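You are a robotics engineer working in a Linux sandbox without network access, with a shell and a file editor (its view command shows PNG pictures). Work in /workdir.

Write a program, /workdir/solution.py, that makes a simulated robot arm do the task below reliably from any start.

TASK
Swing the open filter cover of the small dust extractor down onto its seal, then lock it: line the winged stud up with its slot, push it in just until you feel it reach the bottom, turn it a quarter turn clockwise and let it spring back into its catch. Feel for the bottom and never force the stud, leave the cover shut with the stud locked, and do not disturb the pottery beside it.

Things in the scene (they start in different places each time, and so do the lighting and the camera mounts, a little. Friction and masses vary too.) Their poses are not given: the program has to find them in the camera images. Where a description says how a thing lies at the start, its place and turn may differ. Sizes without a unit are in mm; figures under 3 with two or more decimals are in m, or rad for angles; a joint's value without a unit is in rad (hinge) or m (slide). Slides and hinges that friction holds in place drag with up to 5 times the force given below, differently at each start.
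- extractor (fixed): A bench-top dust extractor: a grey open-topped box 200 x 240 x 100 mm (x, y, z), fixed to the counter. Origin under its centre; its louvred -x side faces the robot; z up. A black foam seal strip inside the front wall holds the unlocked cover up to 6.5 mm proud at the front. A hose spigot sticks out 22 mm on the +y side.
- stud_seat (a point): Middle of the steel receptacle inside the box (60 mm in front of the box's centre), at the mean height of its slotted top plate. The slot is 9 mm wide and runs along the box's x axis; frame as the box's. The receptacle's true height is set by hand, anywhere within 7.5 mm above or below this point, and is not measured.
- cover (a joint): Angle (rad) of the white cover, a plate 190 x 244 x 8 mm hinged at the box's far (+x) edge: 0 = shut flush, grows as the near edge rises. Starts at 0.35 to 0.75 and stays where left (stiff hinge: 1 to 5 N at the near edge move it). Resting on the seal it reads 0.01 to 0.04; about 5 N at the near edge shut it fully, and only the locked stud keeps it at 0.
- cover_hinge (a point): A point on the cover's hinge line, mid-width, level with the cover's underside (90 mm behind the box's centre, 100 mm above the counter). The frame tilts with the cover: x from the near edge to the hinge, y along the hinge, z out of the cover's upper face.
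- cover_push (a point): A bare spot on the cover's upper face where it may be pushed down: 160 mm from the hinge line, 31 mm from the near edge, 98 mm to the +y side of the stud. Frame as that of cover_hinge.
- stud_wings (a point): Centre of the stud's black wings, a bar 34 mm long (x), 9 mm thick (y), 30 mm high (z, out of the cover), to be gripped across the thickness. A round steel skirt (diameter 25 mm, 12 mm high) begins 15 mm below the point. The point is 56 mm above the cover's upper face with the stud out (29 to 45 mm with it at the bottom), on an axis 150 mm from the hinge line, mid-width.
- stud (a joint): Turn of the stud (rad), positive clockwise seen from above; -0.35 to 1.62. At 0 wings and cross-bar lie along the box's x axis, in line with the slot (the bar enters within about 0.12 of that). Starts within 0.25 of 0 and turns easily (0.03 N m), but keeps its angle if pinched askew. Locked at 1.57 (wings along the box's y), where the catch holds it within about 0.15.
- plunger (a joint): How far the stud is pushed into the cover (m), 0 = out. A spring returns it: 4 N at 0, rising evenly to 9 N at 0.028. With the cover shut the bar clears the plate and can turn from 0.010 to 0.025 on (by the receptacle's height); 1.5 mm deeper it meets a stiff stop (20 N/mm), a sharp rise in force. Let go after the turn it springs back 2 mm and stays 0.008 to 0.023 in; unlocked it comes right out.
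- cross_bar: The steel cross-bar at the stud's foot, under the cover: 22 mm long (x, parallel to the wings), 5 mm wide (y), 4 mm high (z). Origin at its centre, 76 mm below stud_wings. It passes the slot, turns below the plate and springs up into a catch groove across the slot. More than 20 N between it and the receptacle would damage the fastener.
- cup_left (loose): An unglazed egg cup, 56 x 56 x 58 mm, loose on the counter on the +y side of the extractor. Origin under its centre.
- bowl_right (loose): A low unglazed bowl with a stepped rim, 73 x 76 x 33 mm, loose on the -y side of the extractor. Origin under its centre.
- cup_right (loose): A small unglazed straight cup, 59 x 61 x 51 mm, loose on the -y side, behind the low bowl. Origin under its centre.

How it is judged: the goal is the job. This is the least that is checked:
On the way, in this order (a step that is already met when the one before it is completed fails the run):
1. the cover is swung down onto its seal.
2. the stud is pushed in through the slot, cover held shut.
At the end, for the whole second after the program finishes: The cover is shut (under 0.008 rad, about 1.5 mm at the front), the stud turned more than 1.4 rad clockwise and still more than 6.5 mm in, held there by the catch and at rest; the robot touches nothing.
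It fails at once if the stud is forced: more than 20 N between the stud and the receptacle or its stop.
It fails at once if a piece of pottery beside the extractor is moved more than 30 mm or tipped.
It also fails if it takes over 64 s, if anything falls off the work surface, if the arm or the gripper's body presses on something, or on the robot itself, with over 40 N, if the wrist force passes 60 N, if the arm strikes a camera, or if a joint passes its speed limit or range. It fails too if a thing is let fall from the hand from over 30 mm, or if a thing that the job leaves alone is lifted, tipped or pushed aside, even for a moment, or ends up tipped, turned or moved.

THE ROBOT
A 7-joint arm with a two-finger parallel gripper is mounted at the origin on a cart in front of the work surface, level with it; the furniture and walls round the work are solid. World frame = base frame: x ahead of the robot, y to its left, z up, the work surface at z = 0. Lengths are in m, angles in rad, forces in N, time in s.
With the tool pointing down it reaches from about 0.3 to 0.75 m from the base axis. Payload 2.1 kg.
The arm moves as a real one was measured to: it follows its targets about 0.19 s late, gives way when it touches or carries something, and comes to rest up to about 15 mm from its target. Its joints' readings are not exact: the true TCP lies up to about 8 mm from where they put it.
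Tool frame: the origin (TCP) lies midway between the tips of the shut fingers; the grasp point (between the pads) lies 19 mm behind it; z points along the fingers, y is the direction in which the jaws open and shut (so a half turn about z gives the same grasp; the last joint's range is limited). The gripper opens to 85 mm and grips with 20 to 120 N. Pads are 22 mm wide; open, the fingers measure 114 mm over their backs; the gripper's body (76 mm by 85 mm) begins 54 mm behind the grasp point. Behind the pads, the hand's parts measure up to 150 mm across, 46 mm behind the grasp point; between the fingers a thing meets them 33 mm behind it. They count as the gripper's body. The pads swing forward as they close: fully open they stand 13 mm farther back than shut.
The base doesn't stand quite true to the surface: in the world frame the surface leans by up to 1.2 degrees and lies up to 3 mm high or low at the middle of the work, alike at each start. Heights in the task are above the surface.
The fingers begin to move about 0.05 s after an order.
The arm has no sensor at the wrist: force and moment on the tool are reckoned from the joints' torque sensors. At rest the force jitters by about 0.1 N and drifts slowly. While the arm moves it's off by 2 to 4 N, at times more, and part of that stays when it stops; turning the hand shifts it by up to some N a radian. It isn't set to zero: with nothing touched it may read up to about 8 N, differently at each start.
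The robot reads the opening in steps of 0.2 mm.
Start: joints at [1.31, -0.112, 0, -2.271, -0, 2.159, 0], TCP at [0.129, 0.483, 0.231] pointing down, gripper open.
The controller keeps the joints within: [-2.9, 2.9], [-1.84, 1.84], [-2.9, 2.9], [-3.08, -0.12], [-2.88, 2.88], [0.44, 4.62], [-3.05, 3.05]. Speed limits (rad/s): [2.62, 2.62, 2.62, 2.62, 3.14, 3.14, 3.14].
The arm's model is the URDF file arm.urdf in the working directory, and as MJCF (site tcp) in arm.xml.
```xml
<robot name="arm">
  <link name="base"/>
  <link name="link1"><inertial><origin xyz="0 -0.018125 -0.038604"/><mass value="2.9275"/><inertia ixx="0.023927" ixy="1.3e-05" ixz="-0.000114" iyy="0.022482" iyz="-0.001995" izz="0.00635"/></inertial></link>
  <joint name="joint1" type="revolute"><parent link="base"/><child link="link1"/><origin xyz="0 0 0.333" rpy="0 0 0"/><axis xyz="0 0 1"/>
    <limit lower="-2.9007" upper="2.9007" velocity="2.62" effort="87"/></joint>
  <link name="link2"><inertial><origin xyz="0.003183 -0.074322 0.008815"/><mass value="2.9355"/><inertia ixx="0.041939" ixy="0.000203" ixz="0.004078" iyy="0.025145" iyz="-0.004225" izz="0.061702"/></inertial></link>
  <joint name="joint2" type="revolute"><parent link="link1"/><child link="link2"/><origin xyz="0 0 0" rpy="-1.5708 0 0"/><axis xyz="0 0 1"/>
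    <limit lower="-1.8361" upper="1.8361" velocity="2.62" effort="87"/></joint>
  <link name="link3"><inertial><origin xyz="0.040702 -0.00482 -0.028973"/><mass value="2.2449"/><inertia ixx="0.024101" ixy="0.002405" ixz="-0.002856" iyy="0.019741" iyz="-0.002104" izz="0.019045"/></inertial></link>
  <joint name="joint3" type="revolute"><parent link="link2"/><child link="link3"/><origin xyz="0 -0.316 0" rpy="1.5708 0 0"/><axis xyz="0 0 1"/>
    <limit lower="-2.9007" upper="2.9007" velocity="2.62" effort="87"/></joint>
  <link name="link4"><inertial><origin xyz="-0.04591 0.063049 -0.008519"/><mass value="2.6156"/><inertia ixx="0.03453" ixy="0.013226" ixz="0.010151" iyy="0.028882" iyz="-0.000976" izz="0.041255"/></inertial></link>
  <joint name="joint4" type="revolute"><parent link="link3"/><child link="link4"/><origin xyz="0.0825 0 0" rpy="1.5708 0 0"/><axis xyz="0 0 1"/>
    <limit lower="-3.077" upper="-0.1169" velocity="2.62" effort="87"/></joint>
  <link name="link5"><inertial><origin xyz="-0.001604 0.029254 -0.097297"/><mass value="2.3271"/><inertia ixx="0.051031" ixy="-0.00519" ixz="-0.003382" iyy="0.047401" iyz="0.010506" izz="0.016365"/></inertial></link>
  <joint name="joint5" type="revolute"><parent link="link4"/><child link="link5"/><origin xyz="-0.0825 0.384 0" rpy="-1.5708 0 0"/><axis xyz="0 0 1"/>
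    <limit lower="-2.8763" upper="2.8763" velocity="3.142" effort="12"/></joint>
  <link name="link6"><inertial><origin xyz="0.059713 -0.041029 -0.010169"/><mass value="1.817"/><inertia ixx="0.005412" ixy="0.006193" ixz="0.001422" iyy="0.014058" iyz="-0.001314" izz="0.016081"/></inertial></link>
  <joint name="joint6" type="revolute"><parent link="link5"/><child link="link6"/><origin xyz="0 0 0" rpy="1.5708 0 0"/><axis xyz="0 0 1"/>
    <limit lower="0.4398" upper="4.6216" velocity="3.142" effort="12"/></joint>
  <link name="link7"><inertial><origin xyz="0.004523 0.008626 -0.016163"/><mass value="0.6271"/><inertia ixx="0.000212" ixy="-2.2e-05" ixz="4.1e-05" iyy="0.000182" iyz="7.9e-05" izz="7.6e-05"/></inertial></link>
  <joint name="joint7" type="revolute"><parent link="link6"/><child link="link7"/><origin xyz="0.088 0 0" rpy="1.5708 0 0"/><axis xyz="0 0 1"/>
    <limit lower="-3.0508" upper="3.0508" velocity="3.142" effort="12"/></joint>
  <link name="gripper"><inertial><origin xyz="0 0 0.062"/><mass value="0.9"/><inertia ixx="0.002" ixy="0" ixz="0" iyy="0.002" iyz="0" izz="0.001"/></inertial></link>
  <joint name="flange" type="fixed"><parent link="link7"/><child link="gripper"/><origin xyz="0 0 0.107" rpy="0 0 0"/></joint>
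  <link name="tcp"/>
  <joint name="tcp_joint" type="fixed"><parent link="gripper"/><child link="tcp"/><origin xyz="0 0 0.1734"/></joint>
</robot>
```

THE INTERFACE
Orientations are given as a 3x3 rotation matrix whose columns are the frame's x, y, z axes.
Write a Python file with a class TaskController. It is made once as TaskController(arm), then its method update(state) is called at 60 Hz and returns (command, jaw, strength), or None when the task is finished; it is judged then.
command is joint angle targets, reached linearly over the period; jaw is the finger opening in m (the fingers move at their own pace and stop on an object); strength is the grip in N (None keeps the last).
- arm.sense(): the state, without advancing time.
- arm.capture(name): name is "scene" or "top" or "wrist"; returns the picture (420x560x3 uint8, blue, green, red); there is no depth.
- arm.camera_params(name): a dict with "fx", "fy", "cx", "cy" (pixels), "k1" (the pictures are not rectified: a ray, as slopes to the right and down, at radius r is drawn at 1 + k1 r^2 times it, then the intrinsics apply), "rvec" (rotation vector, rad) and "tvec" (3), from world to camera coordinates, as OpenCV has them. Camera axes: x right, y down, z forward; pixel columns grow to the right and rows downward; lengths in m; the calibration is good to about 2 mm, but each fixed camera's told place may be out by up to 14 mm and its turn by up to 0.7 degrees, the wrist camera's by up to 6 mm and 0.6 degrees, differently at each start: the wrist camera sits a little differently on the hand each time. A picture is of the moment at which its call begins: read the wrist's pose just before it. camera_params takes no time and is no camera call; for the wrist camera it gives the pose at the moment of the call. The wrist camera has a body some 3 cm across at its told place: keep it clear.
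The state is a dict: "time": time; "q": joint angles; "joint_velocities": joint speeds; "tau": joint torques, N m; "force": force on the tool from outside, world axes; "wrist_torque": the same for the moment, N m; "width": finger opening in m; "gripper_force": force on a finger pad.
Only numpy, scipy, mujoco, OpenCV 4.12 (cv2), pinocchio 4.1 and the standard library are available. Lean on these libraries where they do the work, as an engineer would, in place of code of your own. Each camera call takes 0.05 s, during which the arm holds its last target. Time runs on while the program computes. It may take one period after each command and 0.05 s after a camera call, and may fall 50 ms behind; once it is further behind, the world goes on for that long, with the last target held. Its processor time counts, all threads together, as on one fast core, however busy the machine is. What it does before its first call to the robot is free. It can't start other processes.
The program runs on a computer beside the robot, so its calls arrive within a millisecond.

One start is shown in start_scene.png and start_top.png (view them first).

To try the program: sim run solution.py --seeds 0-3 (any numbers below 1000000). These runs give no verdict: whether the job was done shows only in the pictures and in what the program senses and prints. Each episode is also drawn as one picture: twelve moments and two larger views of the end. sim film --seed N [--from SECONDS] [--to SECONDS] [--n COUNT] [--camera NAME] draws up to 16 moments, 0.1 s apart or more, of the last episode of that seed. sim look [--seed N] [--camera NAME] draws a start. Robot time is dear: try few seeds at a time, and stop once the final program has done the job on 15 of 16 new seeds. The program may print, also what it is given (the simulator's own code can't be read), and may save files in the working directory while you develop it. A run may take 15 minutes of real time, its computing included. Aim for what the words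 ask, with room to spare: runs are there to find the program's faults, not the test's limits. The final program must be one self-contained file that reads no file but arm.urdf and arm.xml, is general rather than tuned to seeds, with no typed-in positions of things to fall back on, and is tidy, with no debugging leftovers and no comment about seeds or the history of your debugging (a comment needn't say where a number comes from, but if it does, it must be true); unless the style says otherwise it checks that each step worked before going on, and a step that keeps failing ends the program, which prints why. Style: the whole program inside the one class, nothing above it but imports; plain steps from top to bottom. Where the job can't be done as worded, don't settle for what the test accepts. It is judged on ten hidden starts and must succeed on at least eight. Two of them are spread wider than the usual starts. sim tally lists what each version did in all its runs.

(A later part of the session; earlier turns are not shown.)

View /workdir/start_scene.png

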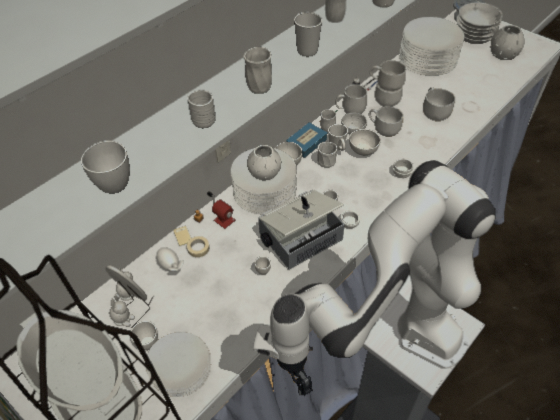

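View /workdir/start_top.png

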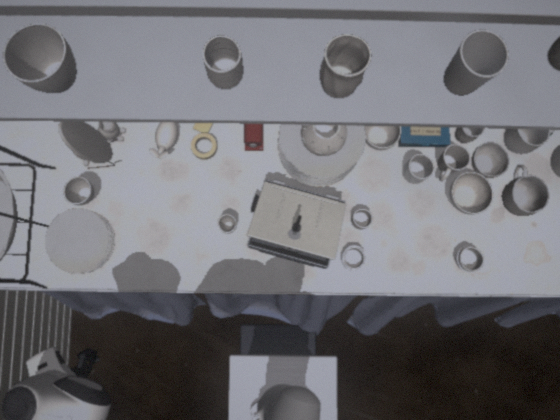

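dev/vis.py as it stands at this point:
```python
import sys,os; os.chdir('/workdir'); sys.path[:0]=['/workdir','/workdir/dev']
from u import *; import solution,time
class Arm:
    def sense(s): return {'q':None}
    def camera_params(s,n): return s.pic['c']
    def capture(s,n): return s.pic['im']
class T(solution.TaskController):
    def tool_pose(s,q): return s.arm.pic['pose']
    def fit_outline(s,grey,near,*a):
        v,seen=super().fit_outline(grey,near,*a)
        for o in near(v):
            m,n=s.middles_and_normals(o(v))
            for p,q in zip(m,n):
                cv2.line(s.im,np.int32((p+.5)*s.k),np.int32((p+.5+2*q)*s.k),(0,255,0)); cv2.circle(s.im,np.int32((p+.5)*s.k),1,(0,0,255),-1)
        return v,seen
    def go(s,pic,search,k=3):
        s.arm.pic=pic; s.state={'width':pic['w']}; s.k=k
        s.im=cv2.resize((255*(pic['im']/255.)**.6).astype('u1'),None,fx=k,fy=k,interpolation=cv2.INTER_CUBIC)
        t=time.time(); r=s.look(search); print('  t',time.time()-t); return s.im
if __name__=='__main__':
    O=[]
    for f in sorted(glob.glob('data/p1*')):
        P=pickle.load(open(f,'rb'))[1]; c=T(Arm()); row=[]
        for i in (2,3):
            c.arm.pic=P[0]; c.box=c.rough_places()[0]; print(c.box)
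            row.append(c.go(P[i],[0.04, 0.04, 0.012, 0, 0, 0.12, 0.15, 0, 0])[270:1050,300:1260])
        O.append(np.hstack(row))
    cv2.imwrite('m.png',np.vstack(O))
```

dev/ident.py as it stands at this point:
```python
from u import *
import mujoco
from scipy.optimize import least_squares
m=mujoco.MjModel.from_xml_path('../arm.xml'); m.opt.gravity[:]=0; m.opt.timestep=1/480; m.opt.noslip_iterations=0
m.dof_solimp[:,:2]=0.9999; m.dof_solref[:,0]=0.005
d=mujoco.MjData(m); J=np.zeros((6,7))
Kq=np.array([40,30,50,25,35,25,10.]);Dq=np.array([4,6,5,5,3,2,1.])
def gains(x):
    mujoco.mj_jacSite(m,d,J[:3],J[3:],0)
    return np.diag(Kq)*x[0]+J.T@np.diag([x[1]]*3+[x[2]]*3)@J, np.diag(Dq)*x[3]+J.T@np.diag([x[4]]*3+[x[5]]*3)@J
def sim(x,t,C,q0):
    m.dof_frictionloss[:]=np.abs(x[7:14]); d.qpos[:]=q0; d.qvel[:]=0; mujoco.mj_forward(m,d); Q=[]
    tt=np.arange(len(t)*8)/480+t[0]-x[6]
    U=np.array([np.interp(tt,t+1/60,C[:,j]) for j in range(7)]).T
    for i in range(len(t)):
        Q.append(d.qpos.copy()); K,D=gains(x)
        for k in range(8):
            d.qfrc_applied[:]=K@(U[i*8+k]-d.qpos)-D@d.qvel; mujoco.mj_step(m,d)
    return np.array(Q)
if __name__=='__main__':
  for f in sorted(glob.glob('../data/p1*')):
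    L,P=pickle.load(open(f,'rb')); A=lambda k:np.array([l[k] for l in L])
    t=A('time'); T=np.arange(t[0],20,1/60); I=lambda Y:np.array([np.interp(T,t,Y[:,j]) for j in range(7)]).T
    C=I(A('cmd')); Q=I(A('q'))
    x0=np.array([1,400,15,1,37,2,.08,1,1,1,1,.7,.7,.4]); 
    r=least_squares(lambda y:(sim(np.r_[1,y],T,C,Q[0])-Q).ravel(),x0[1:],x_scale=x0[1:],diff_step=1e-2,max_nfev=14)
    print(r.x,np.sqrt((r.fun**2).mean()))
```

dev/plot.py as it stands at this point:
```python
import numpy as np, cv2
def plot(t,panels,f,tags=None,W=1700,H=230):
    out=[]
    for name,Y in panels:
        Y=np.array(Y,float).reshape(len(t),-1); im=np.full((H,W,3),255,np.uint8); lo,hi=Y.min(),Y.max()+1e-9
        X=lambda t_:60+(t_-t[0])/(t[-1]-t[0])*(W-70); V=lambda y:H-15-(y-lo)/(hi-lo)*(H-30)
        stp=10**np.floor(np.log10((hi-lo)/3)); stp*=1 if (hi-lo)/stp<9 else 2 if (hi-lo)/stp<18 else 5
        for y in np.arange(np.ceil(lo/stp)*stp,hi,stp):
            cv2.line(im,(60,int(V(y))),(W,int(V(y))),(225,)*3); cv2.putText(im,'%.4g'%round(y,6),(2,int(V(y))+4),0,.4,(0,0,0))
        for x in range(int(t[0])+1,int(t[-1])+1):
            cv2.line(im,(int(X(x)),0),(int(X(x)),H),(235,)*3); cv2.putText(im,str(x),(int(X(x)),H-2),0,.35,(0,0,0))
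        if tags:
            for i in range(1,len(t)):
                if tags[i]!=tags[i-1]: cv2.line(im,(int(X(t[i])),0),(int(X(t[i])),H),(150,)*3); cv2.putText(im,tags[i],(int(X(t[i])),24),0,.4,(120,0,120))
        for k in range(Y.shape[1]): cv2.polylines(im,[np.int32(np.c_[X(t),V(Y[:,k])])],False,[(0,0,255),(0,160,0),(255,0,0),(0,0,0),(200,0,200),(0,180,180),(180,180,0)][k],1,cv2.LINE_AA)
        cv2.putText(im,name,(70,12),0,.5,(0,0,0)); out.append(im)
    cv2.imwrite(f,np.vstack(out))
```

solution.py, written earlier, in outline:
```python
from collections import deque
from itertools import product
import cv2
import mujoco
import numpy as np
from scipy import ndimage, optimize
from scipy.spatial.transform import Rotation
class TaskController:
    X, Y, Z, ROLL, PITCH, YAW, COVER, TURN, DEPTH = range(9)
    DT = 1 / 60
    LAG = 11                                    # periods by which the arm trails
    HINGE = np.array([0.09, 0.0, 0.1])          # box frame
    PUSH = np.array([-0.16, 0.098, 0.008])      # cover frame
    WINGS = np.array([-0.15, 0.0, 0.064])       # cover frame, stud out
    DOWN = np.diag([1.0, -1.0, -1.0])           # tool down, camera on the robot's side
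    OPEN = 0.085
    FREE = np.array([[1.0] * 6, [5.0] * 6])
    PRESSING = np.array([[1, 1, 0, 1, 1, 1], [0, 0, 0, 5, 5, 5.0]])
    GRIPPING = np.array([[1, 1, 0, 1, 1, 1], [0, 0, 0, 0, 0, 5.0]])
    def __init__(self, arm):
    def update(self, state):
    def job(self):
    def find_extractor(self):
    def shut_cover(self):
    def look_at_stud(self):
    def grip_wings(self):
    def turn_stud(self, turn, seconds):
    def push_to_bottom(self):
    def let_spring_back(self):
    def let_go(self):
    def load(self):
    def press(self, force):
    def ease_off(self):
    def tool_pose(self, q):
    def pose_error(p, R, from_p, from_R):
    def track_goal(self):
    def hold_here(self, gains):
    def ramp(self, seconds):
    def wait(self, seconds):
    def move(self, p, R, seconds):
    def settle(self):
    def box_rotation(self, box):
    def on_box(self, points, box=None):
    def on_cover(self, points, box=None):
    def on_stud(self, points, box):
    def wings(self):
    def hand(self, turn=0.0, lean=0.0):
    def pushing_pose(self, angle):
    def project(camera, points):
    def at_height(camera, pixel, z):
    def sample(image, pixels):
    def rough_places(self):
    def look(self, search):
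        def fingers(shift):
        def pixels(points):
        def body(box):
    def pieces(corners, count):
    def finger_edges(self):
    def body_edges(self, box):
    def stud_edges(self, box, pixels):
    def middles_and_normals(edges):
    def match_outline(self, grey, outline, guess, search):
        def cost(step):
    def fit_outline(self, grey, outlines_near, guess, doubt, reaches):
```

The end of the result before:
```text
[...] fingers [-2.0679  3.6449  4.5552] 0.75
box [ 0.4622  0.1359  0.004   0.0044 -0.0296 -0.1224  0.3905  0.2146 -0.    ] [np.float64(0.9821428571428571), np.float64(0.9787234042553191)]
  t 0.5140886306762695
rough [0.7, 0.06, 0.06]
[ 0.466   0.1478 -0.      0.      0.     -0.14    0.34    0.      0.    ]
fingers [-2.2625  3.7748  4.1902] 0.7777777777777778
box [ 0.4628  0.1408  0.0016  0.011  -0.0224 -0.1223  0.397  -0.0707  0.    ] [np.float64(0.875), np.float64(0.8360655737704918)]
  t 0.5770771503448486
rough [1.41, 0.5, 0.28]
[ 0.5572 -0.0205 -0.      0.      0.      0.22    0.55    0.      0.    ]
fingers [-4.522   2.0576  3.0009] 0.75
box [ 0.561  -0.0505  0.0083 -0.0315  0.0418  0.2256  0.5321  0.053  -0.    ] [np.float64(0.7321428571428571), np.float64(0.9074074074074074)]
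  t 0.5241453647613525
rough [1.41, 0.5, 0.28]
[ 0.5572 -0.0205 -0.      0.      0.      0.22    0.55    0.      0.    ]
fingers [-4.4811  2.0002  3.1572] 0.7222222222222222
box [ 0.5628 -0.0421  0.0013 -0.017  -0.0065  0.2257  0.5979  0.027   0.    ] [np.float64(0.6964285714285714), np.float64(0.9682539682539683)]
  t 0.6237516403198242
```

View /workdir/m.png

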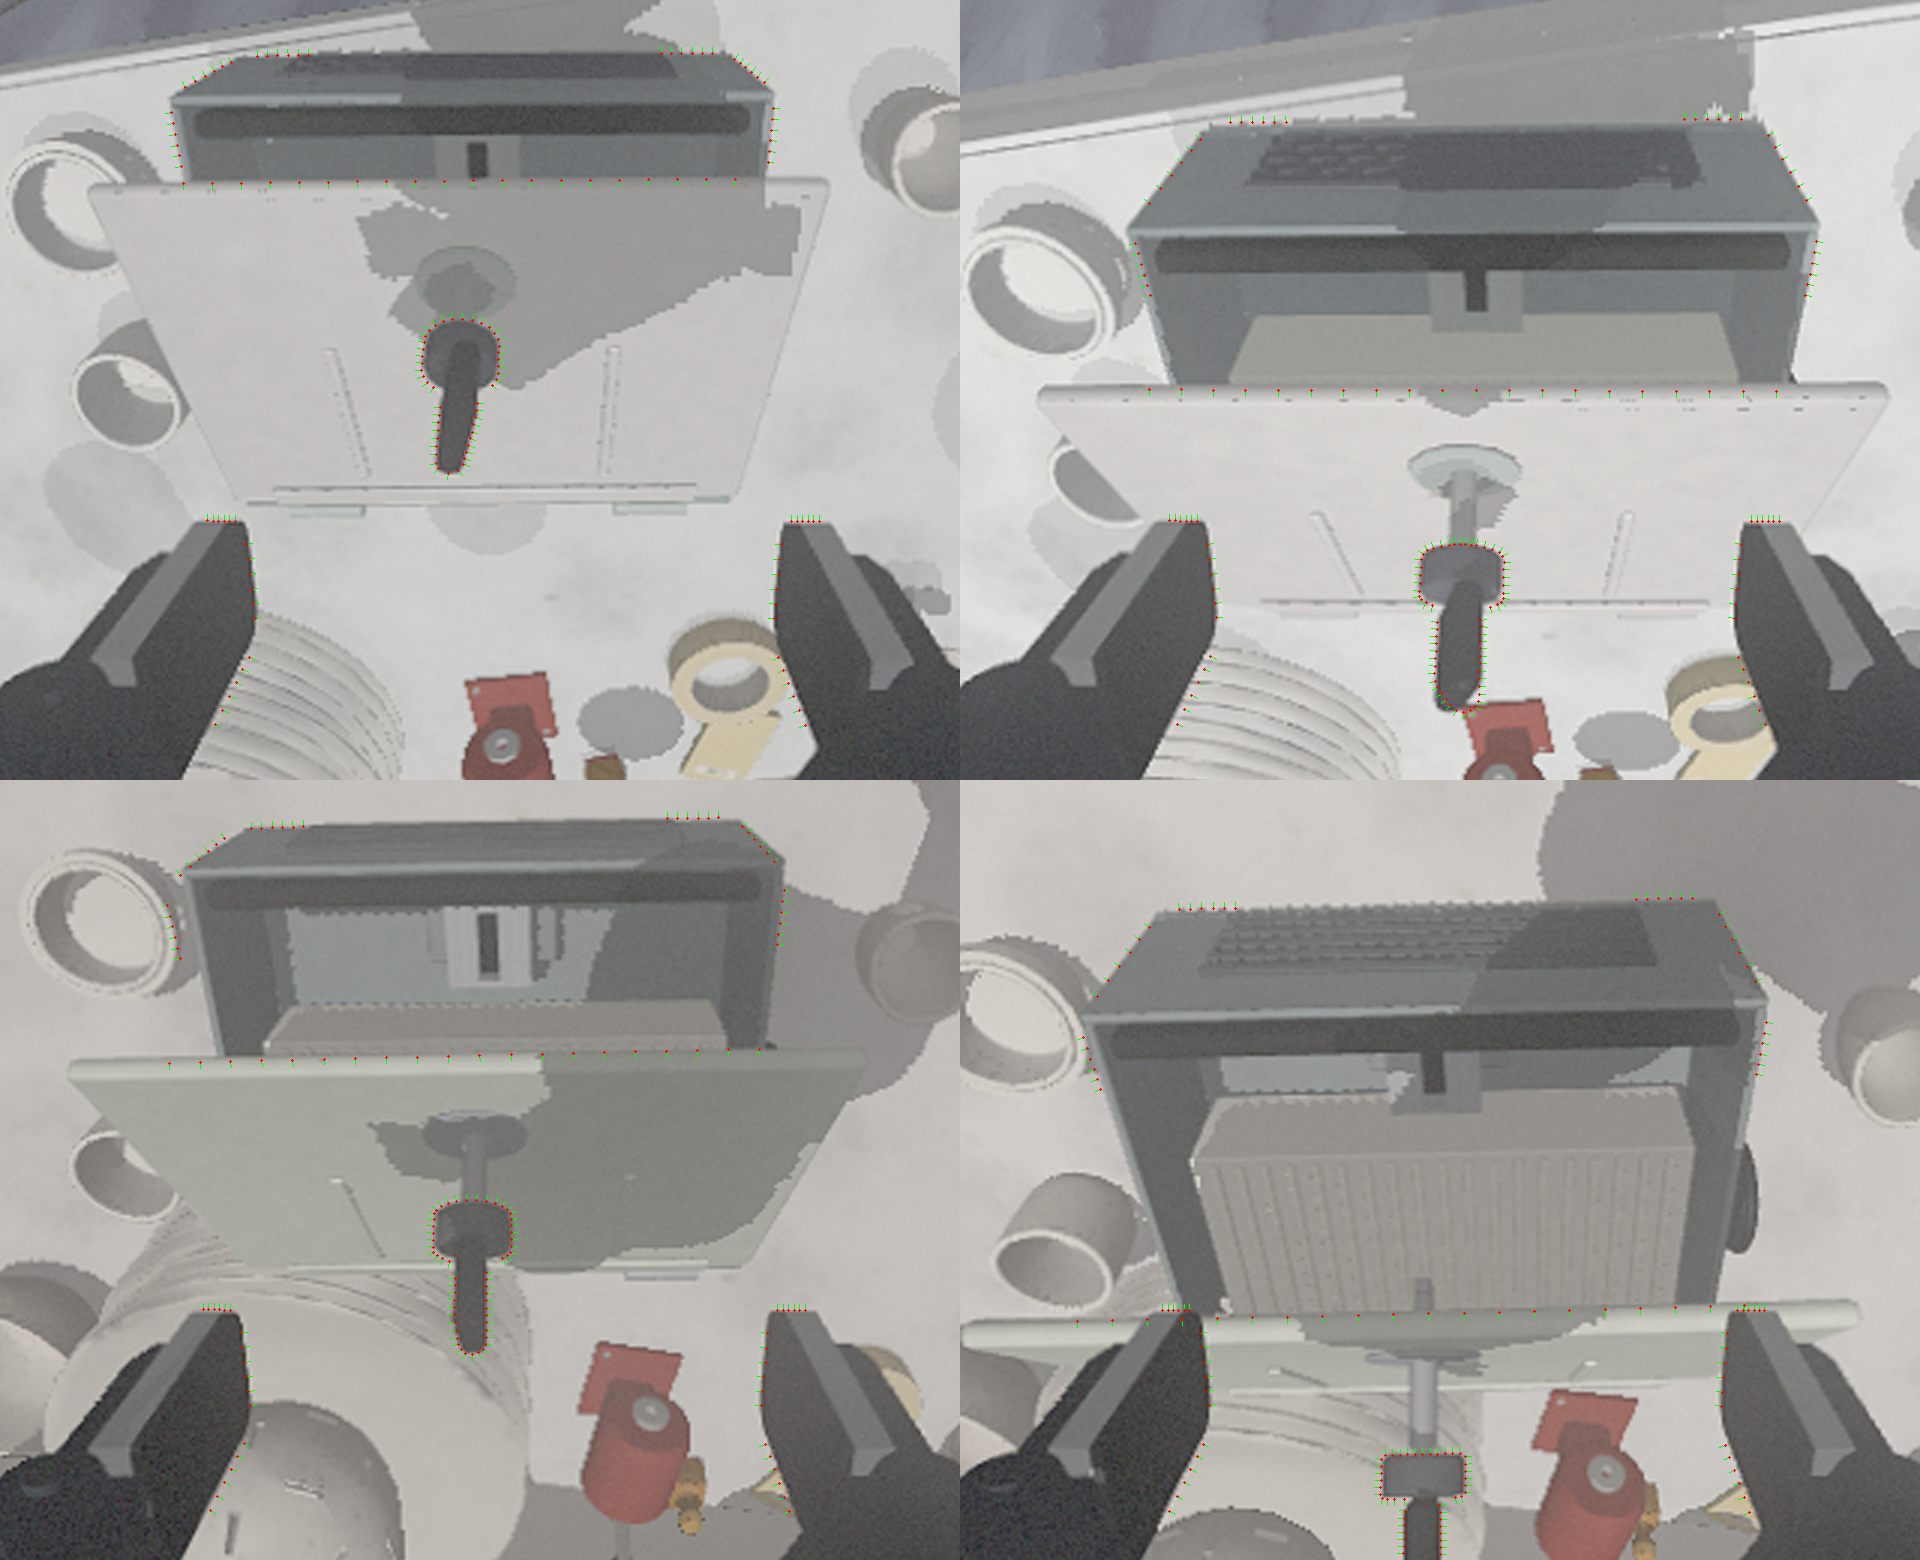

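```bash
cd /workdir; cat > dev/seal.py <<'E'
from vis import *
for f in sorted(glob.glob('data/p1*'))[:1]:
    P=pickle.load(open(f,'rb'))[1]; c=T(Arm()); O=[]
    for i in (2,3):
        c.arm.pic=P[0]; c.box=c.rough_places()[0]; c.go(P[i],[0.04, 0.04, 0.012, 0, 0, 0.12, 0.15, 0, 0])
        R=P[i]['pose'][1]
        X,Y=np.meshgrid(np.arange(-.12,-.06,.0002),np.arange(-.14,.14,.0002),indexing='ij')
        uv=c.project(P[i]['c'],c.on_box(np.stack([X,Y,0*X+.1055],-1))-R@c.camera_shift)
        g=c.sample(P[i]['im'][...,1].astype(float),uv); im=cv2.cvtColor(np.clip(g*2.2,0,255).astype('u1'),8)
        for k in range(0,300,50): cv2.line(im,(0,k),(1400,k),(0,0,255))
        for k in range(0,1400,50): cv2.line(im,(k,0),(k,300),(0,0,255))
        O.append(im)
    z=lambda im:cv2.resize((255*(im/255.)**.5).astype('u1'),None,fx=5,fy=5,interpolation=cv2.INTER_CUBIC)
    O.append(z(P[4]['im'][255:345,130:410])); O.append(z(P[5]['im'][240:320,130:410]))
    cv2.imwrite('m.png',np.vstack([o[:,:1400] for o in O]))
E
cat > dev/loc.py <<'E'
import os,sys; os.chdir('/workdir/dev'); sys.path[:0]=['/workdir']
from ident import *; import ident; from plot import plot
x=np.load('fit.npy'); ident.Dq[:]=x[12:]; x=np.r_[1,x[:2],1,x[2:12]]
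os.chdir('/workdir'); import solution
class T(solution.TaskController):
    def job(s):
        s.box=np.array([.5,-.1,0,0,0,.2,.6,.2,0])
        yield from s.move(s.on_box([-0.08, 0, 0.34]), s.hand(lean=0.2), 3.0); yield from s.wait(1)
        s.box[6]=.02
        yield from s.move(s.wings()+[0,0,.04],s.hand(),1.5); yield from s.wait(1)
        yield from s.move(s.wings()+[.003,.003,.025],s.hand(.2),.8)
        yield from s.move(s.wings()+[.003,.003,-.011],s.hand(.2),1.2); yield from s.wait(3)
c=T(None); m.dof_frictionloss[:]=x[7:14]; d.qpos[:]=[1.31,-.112,0,-2.271,0,2.159,0]; mujoco.mj_forward(m,d)
H=[d.qpos.copy()]*40; E=[];O=[]
while True:
    r=c.update(dict(q=d.qpos.copy(),force=np.zeros(3)))
    if r is None: break
    K,D=gains(x); a=H[-1]
    for k in range(8):
        H.append(a+(r[0]-a)*(k+1)/8); d.qfrc_applied[:]=K@(H[-26]-d.qpos)-D@d.qvel; mujoco.mj_step(m,d)
    E.append(c.pose_error(*c.goals[0],c.p,c.R)); O.append(c.offset)
E=np.array(E);O=np.array(O); plot(np.arange(len(E))/60,[('e',E[:,:3]*1e3),('r',E[:,3:]),('o',O)],'p0.png')
E
cd dev; python3 seal.py; python3 loc.py
```

View /workdir/m.png

View /workdir/p0.png

```text
rough [0.7, 0.06, 0.06]
fingers [-2.0679  3.6449  4.5552] 0.75
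box [ 0.4622  0.1359  0.004   0.0044 -0.0296 -0.1224  0.3905  0.2146 -0.    ] [np.float64(0.9821428571428571), np.float64(0.9787234042553191)]
  t 0.4996967315673828
rough [0.7, 0.06, 0.06]
fingers [-2.2625  3.7748  4.1902] 0.7777777777777778
box [ 0.4628  0.1408  0.0016  0.011  -0.0224 -0.1223  0.397  -0.0707  0.    ] [np.float64(0.875), np.float64(0.8360655737704918)]
  t 0.567986011505127
```

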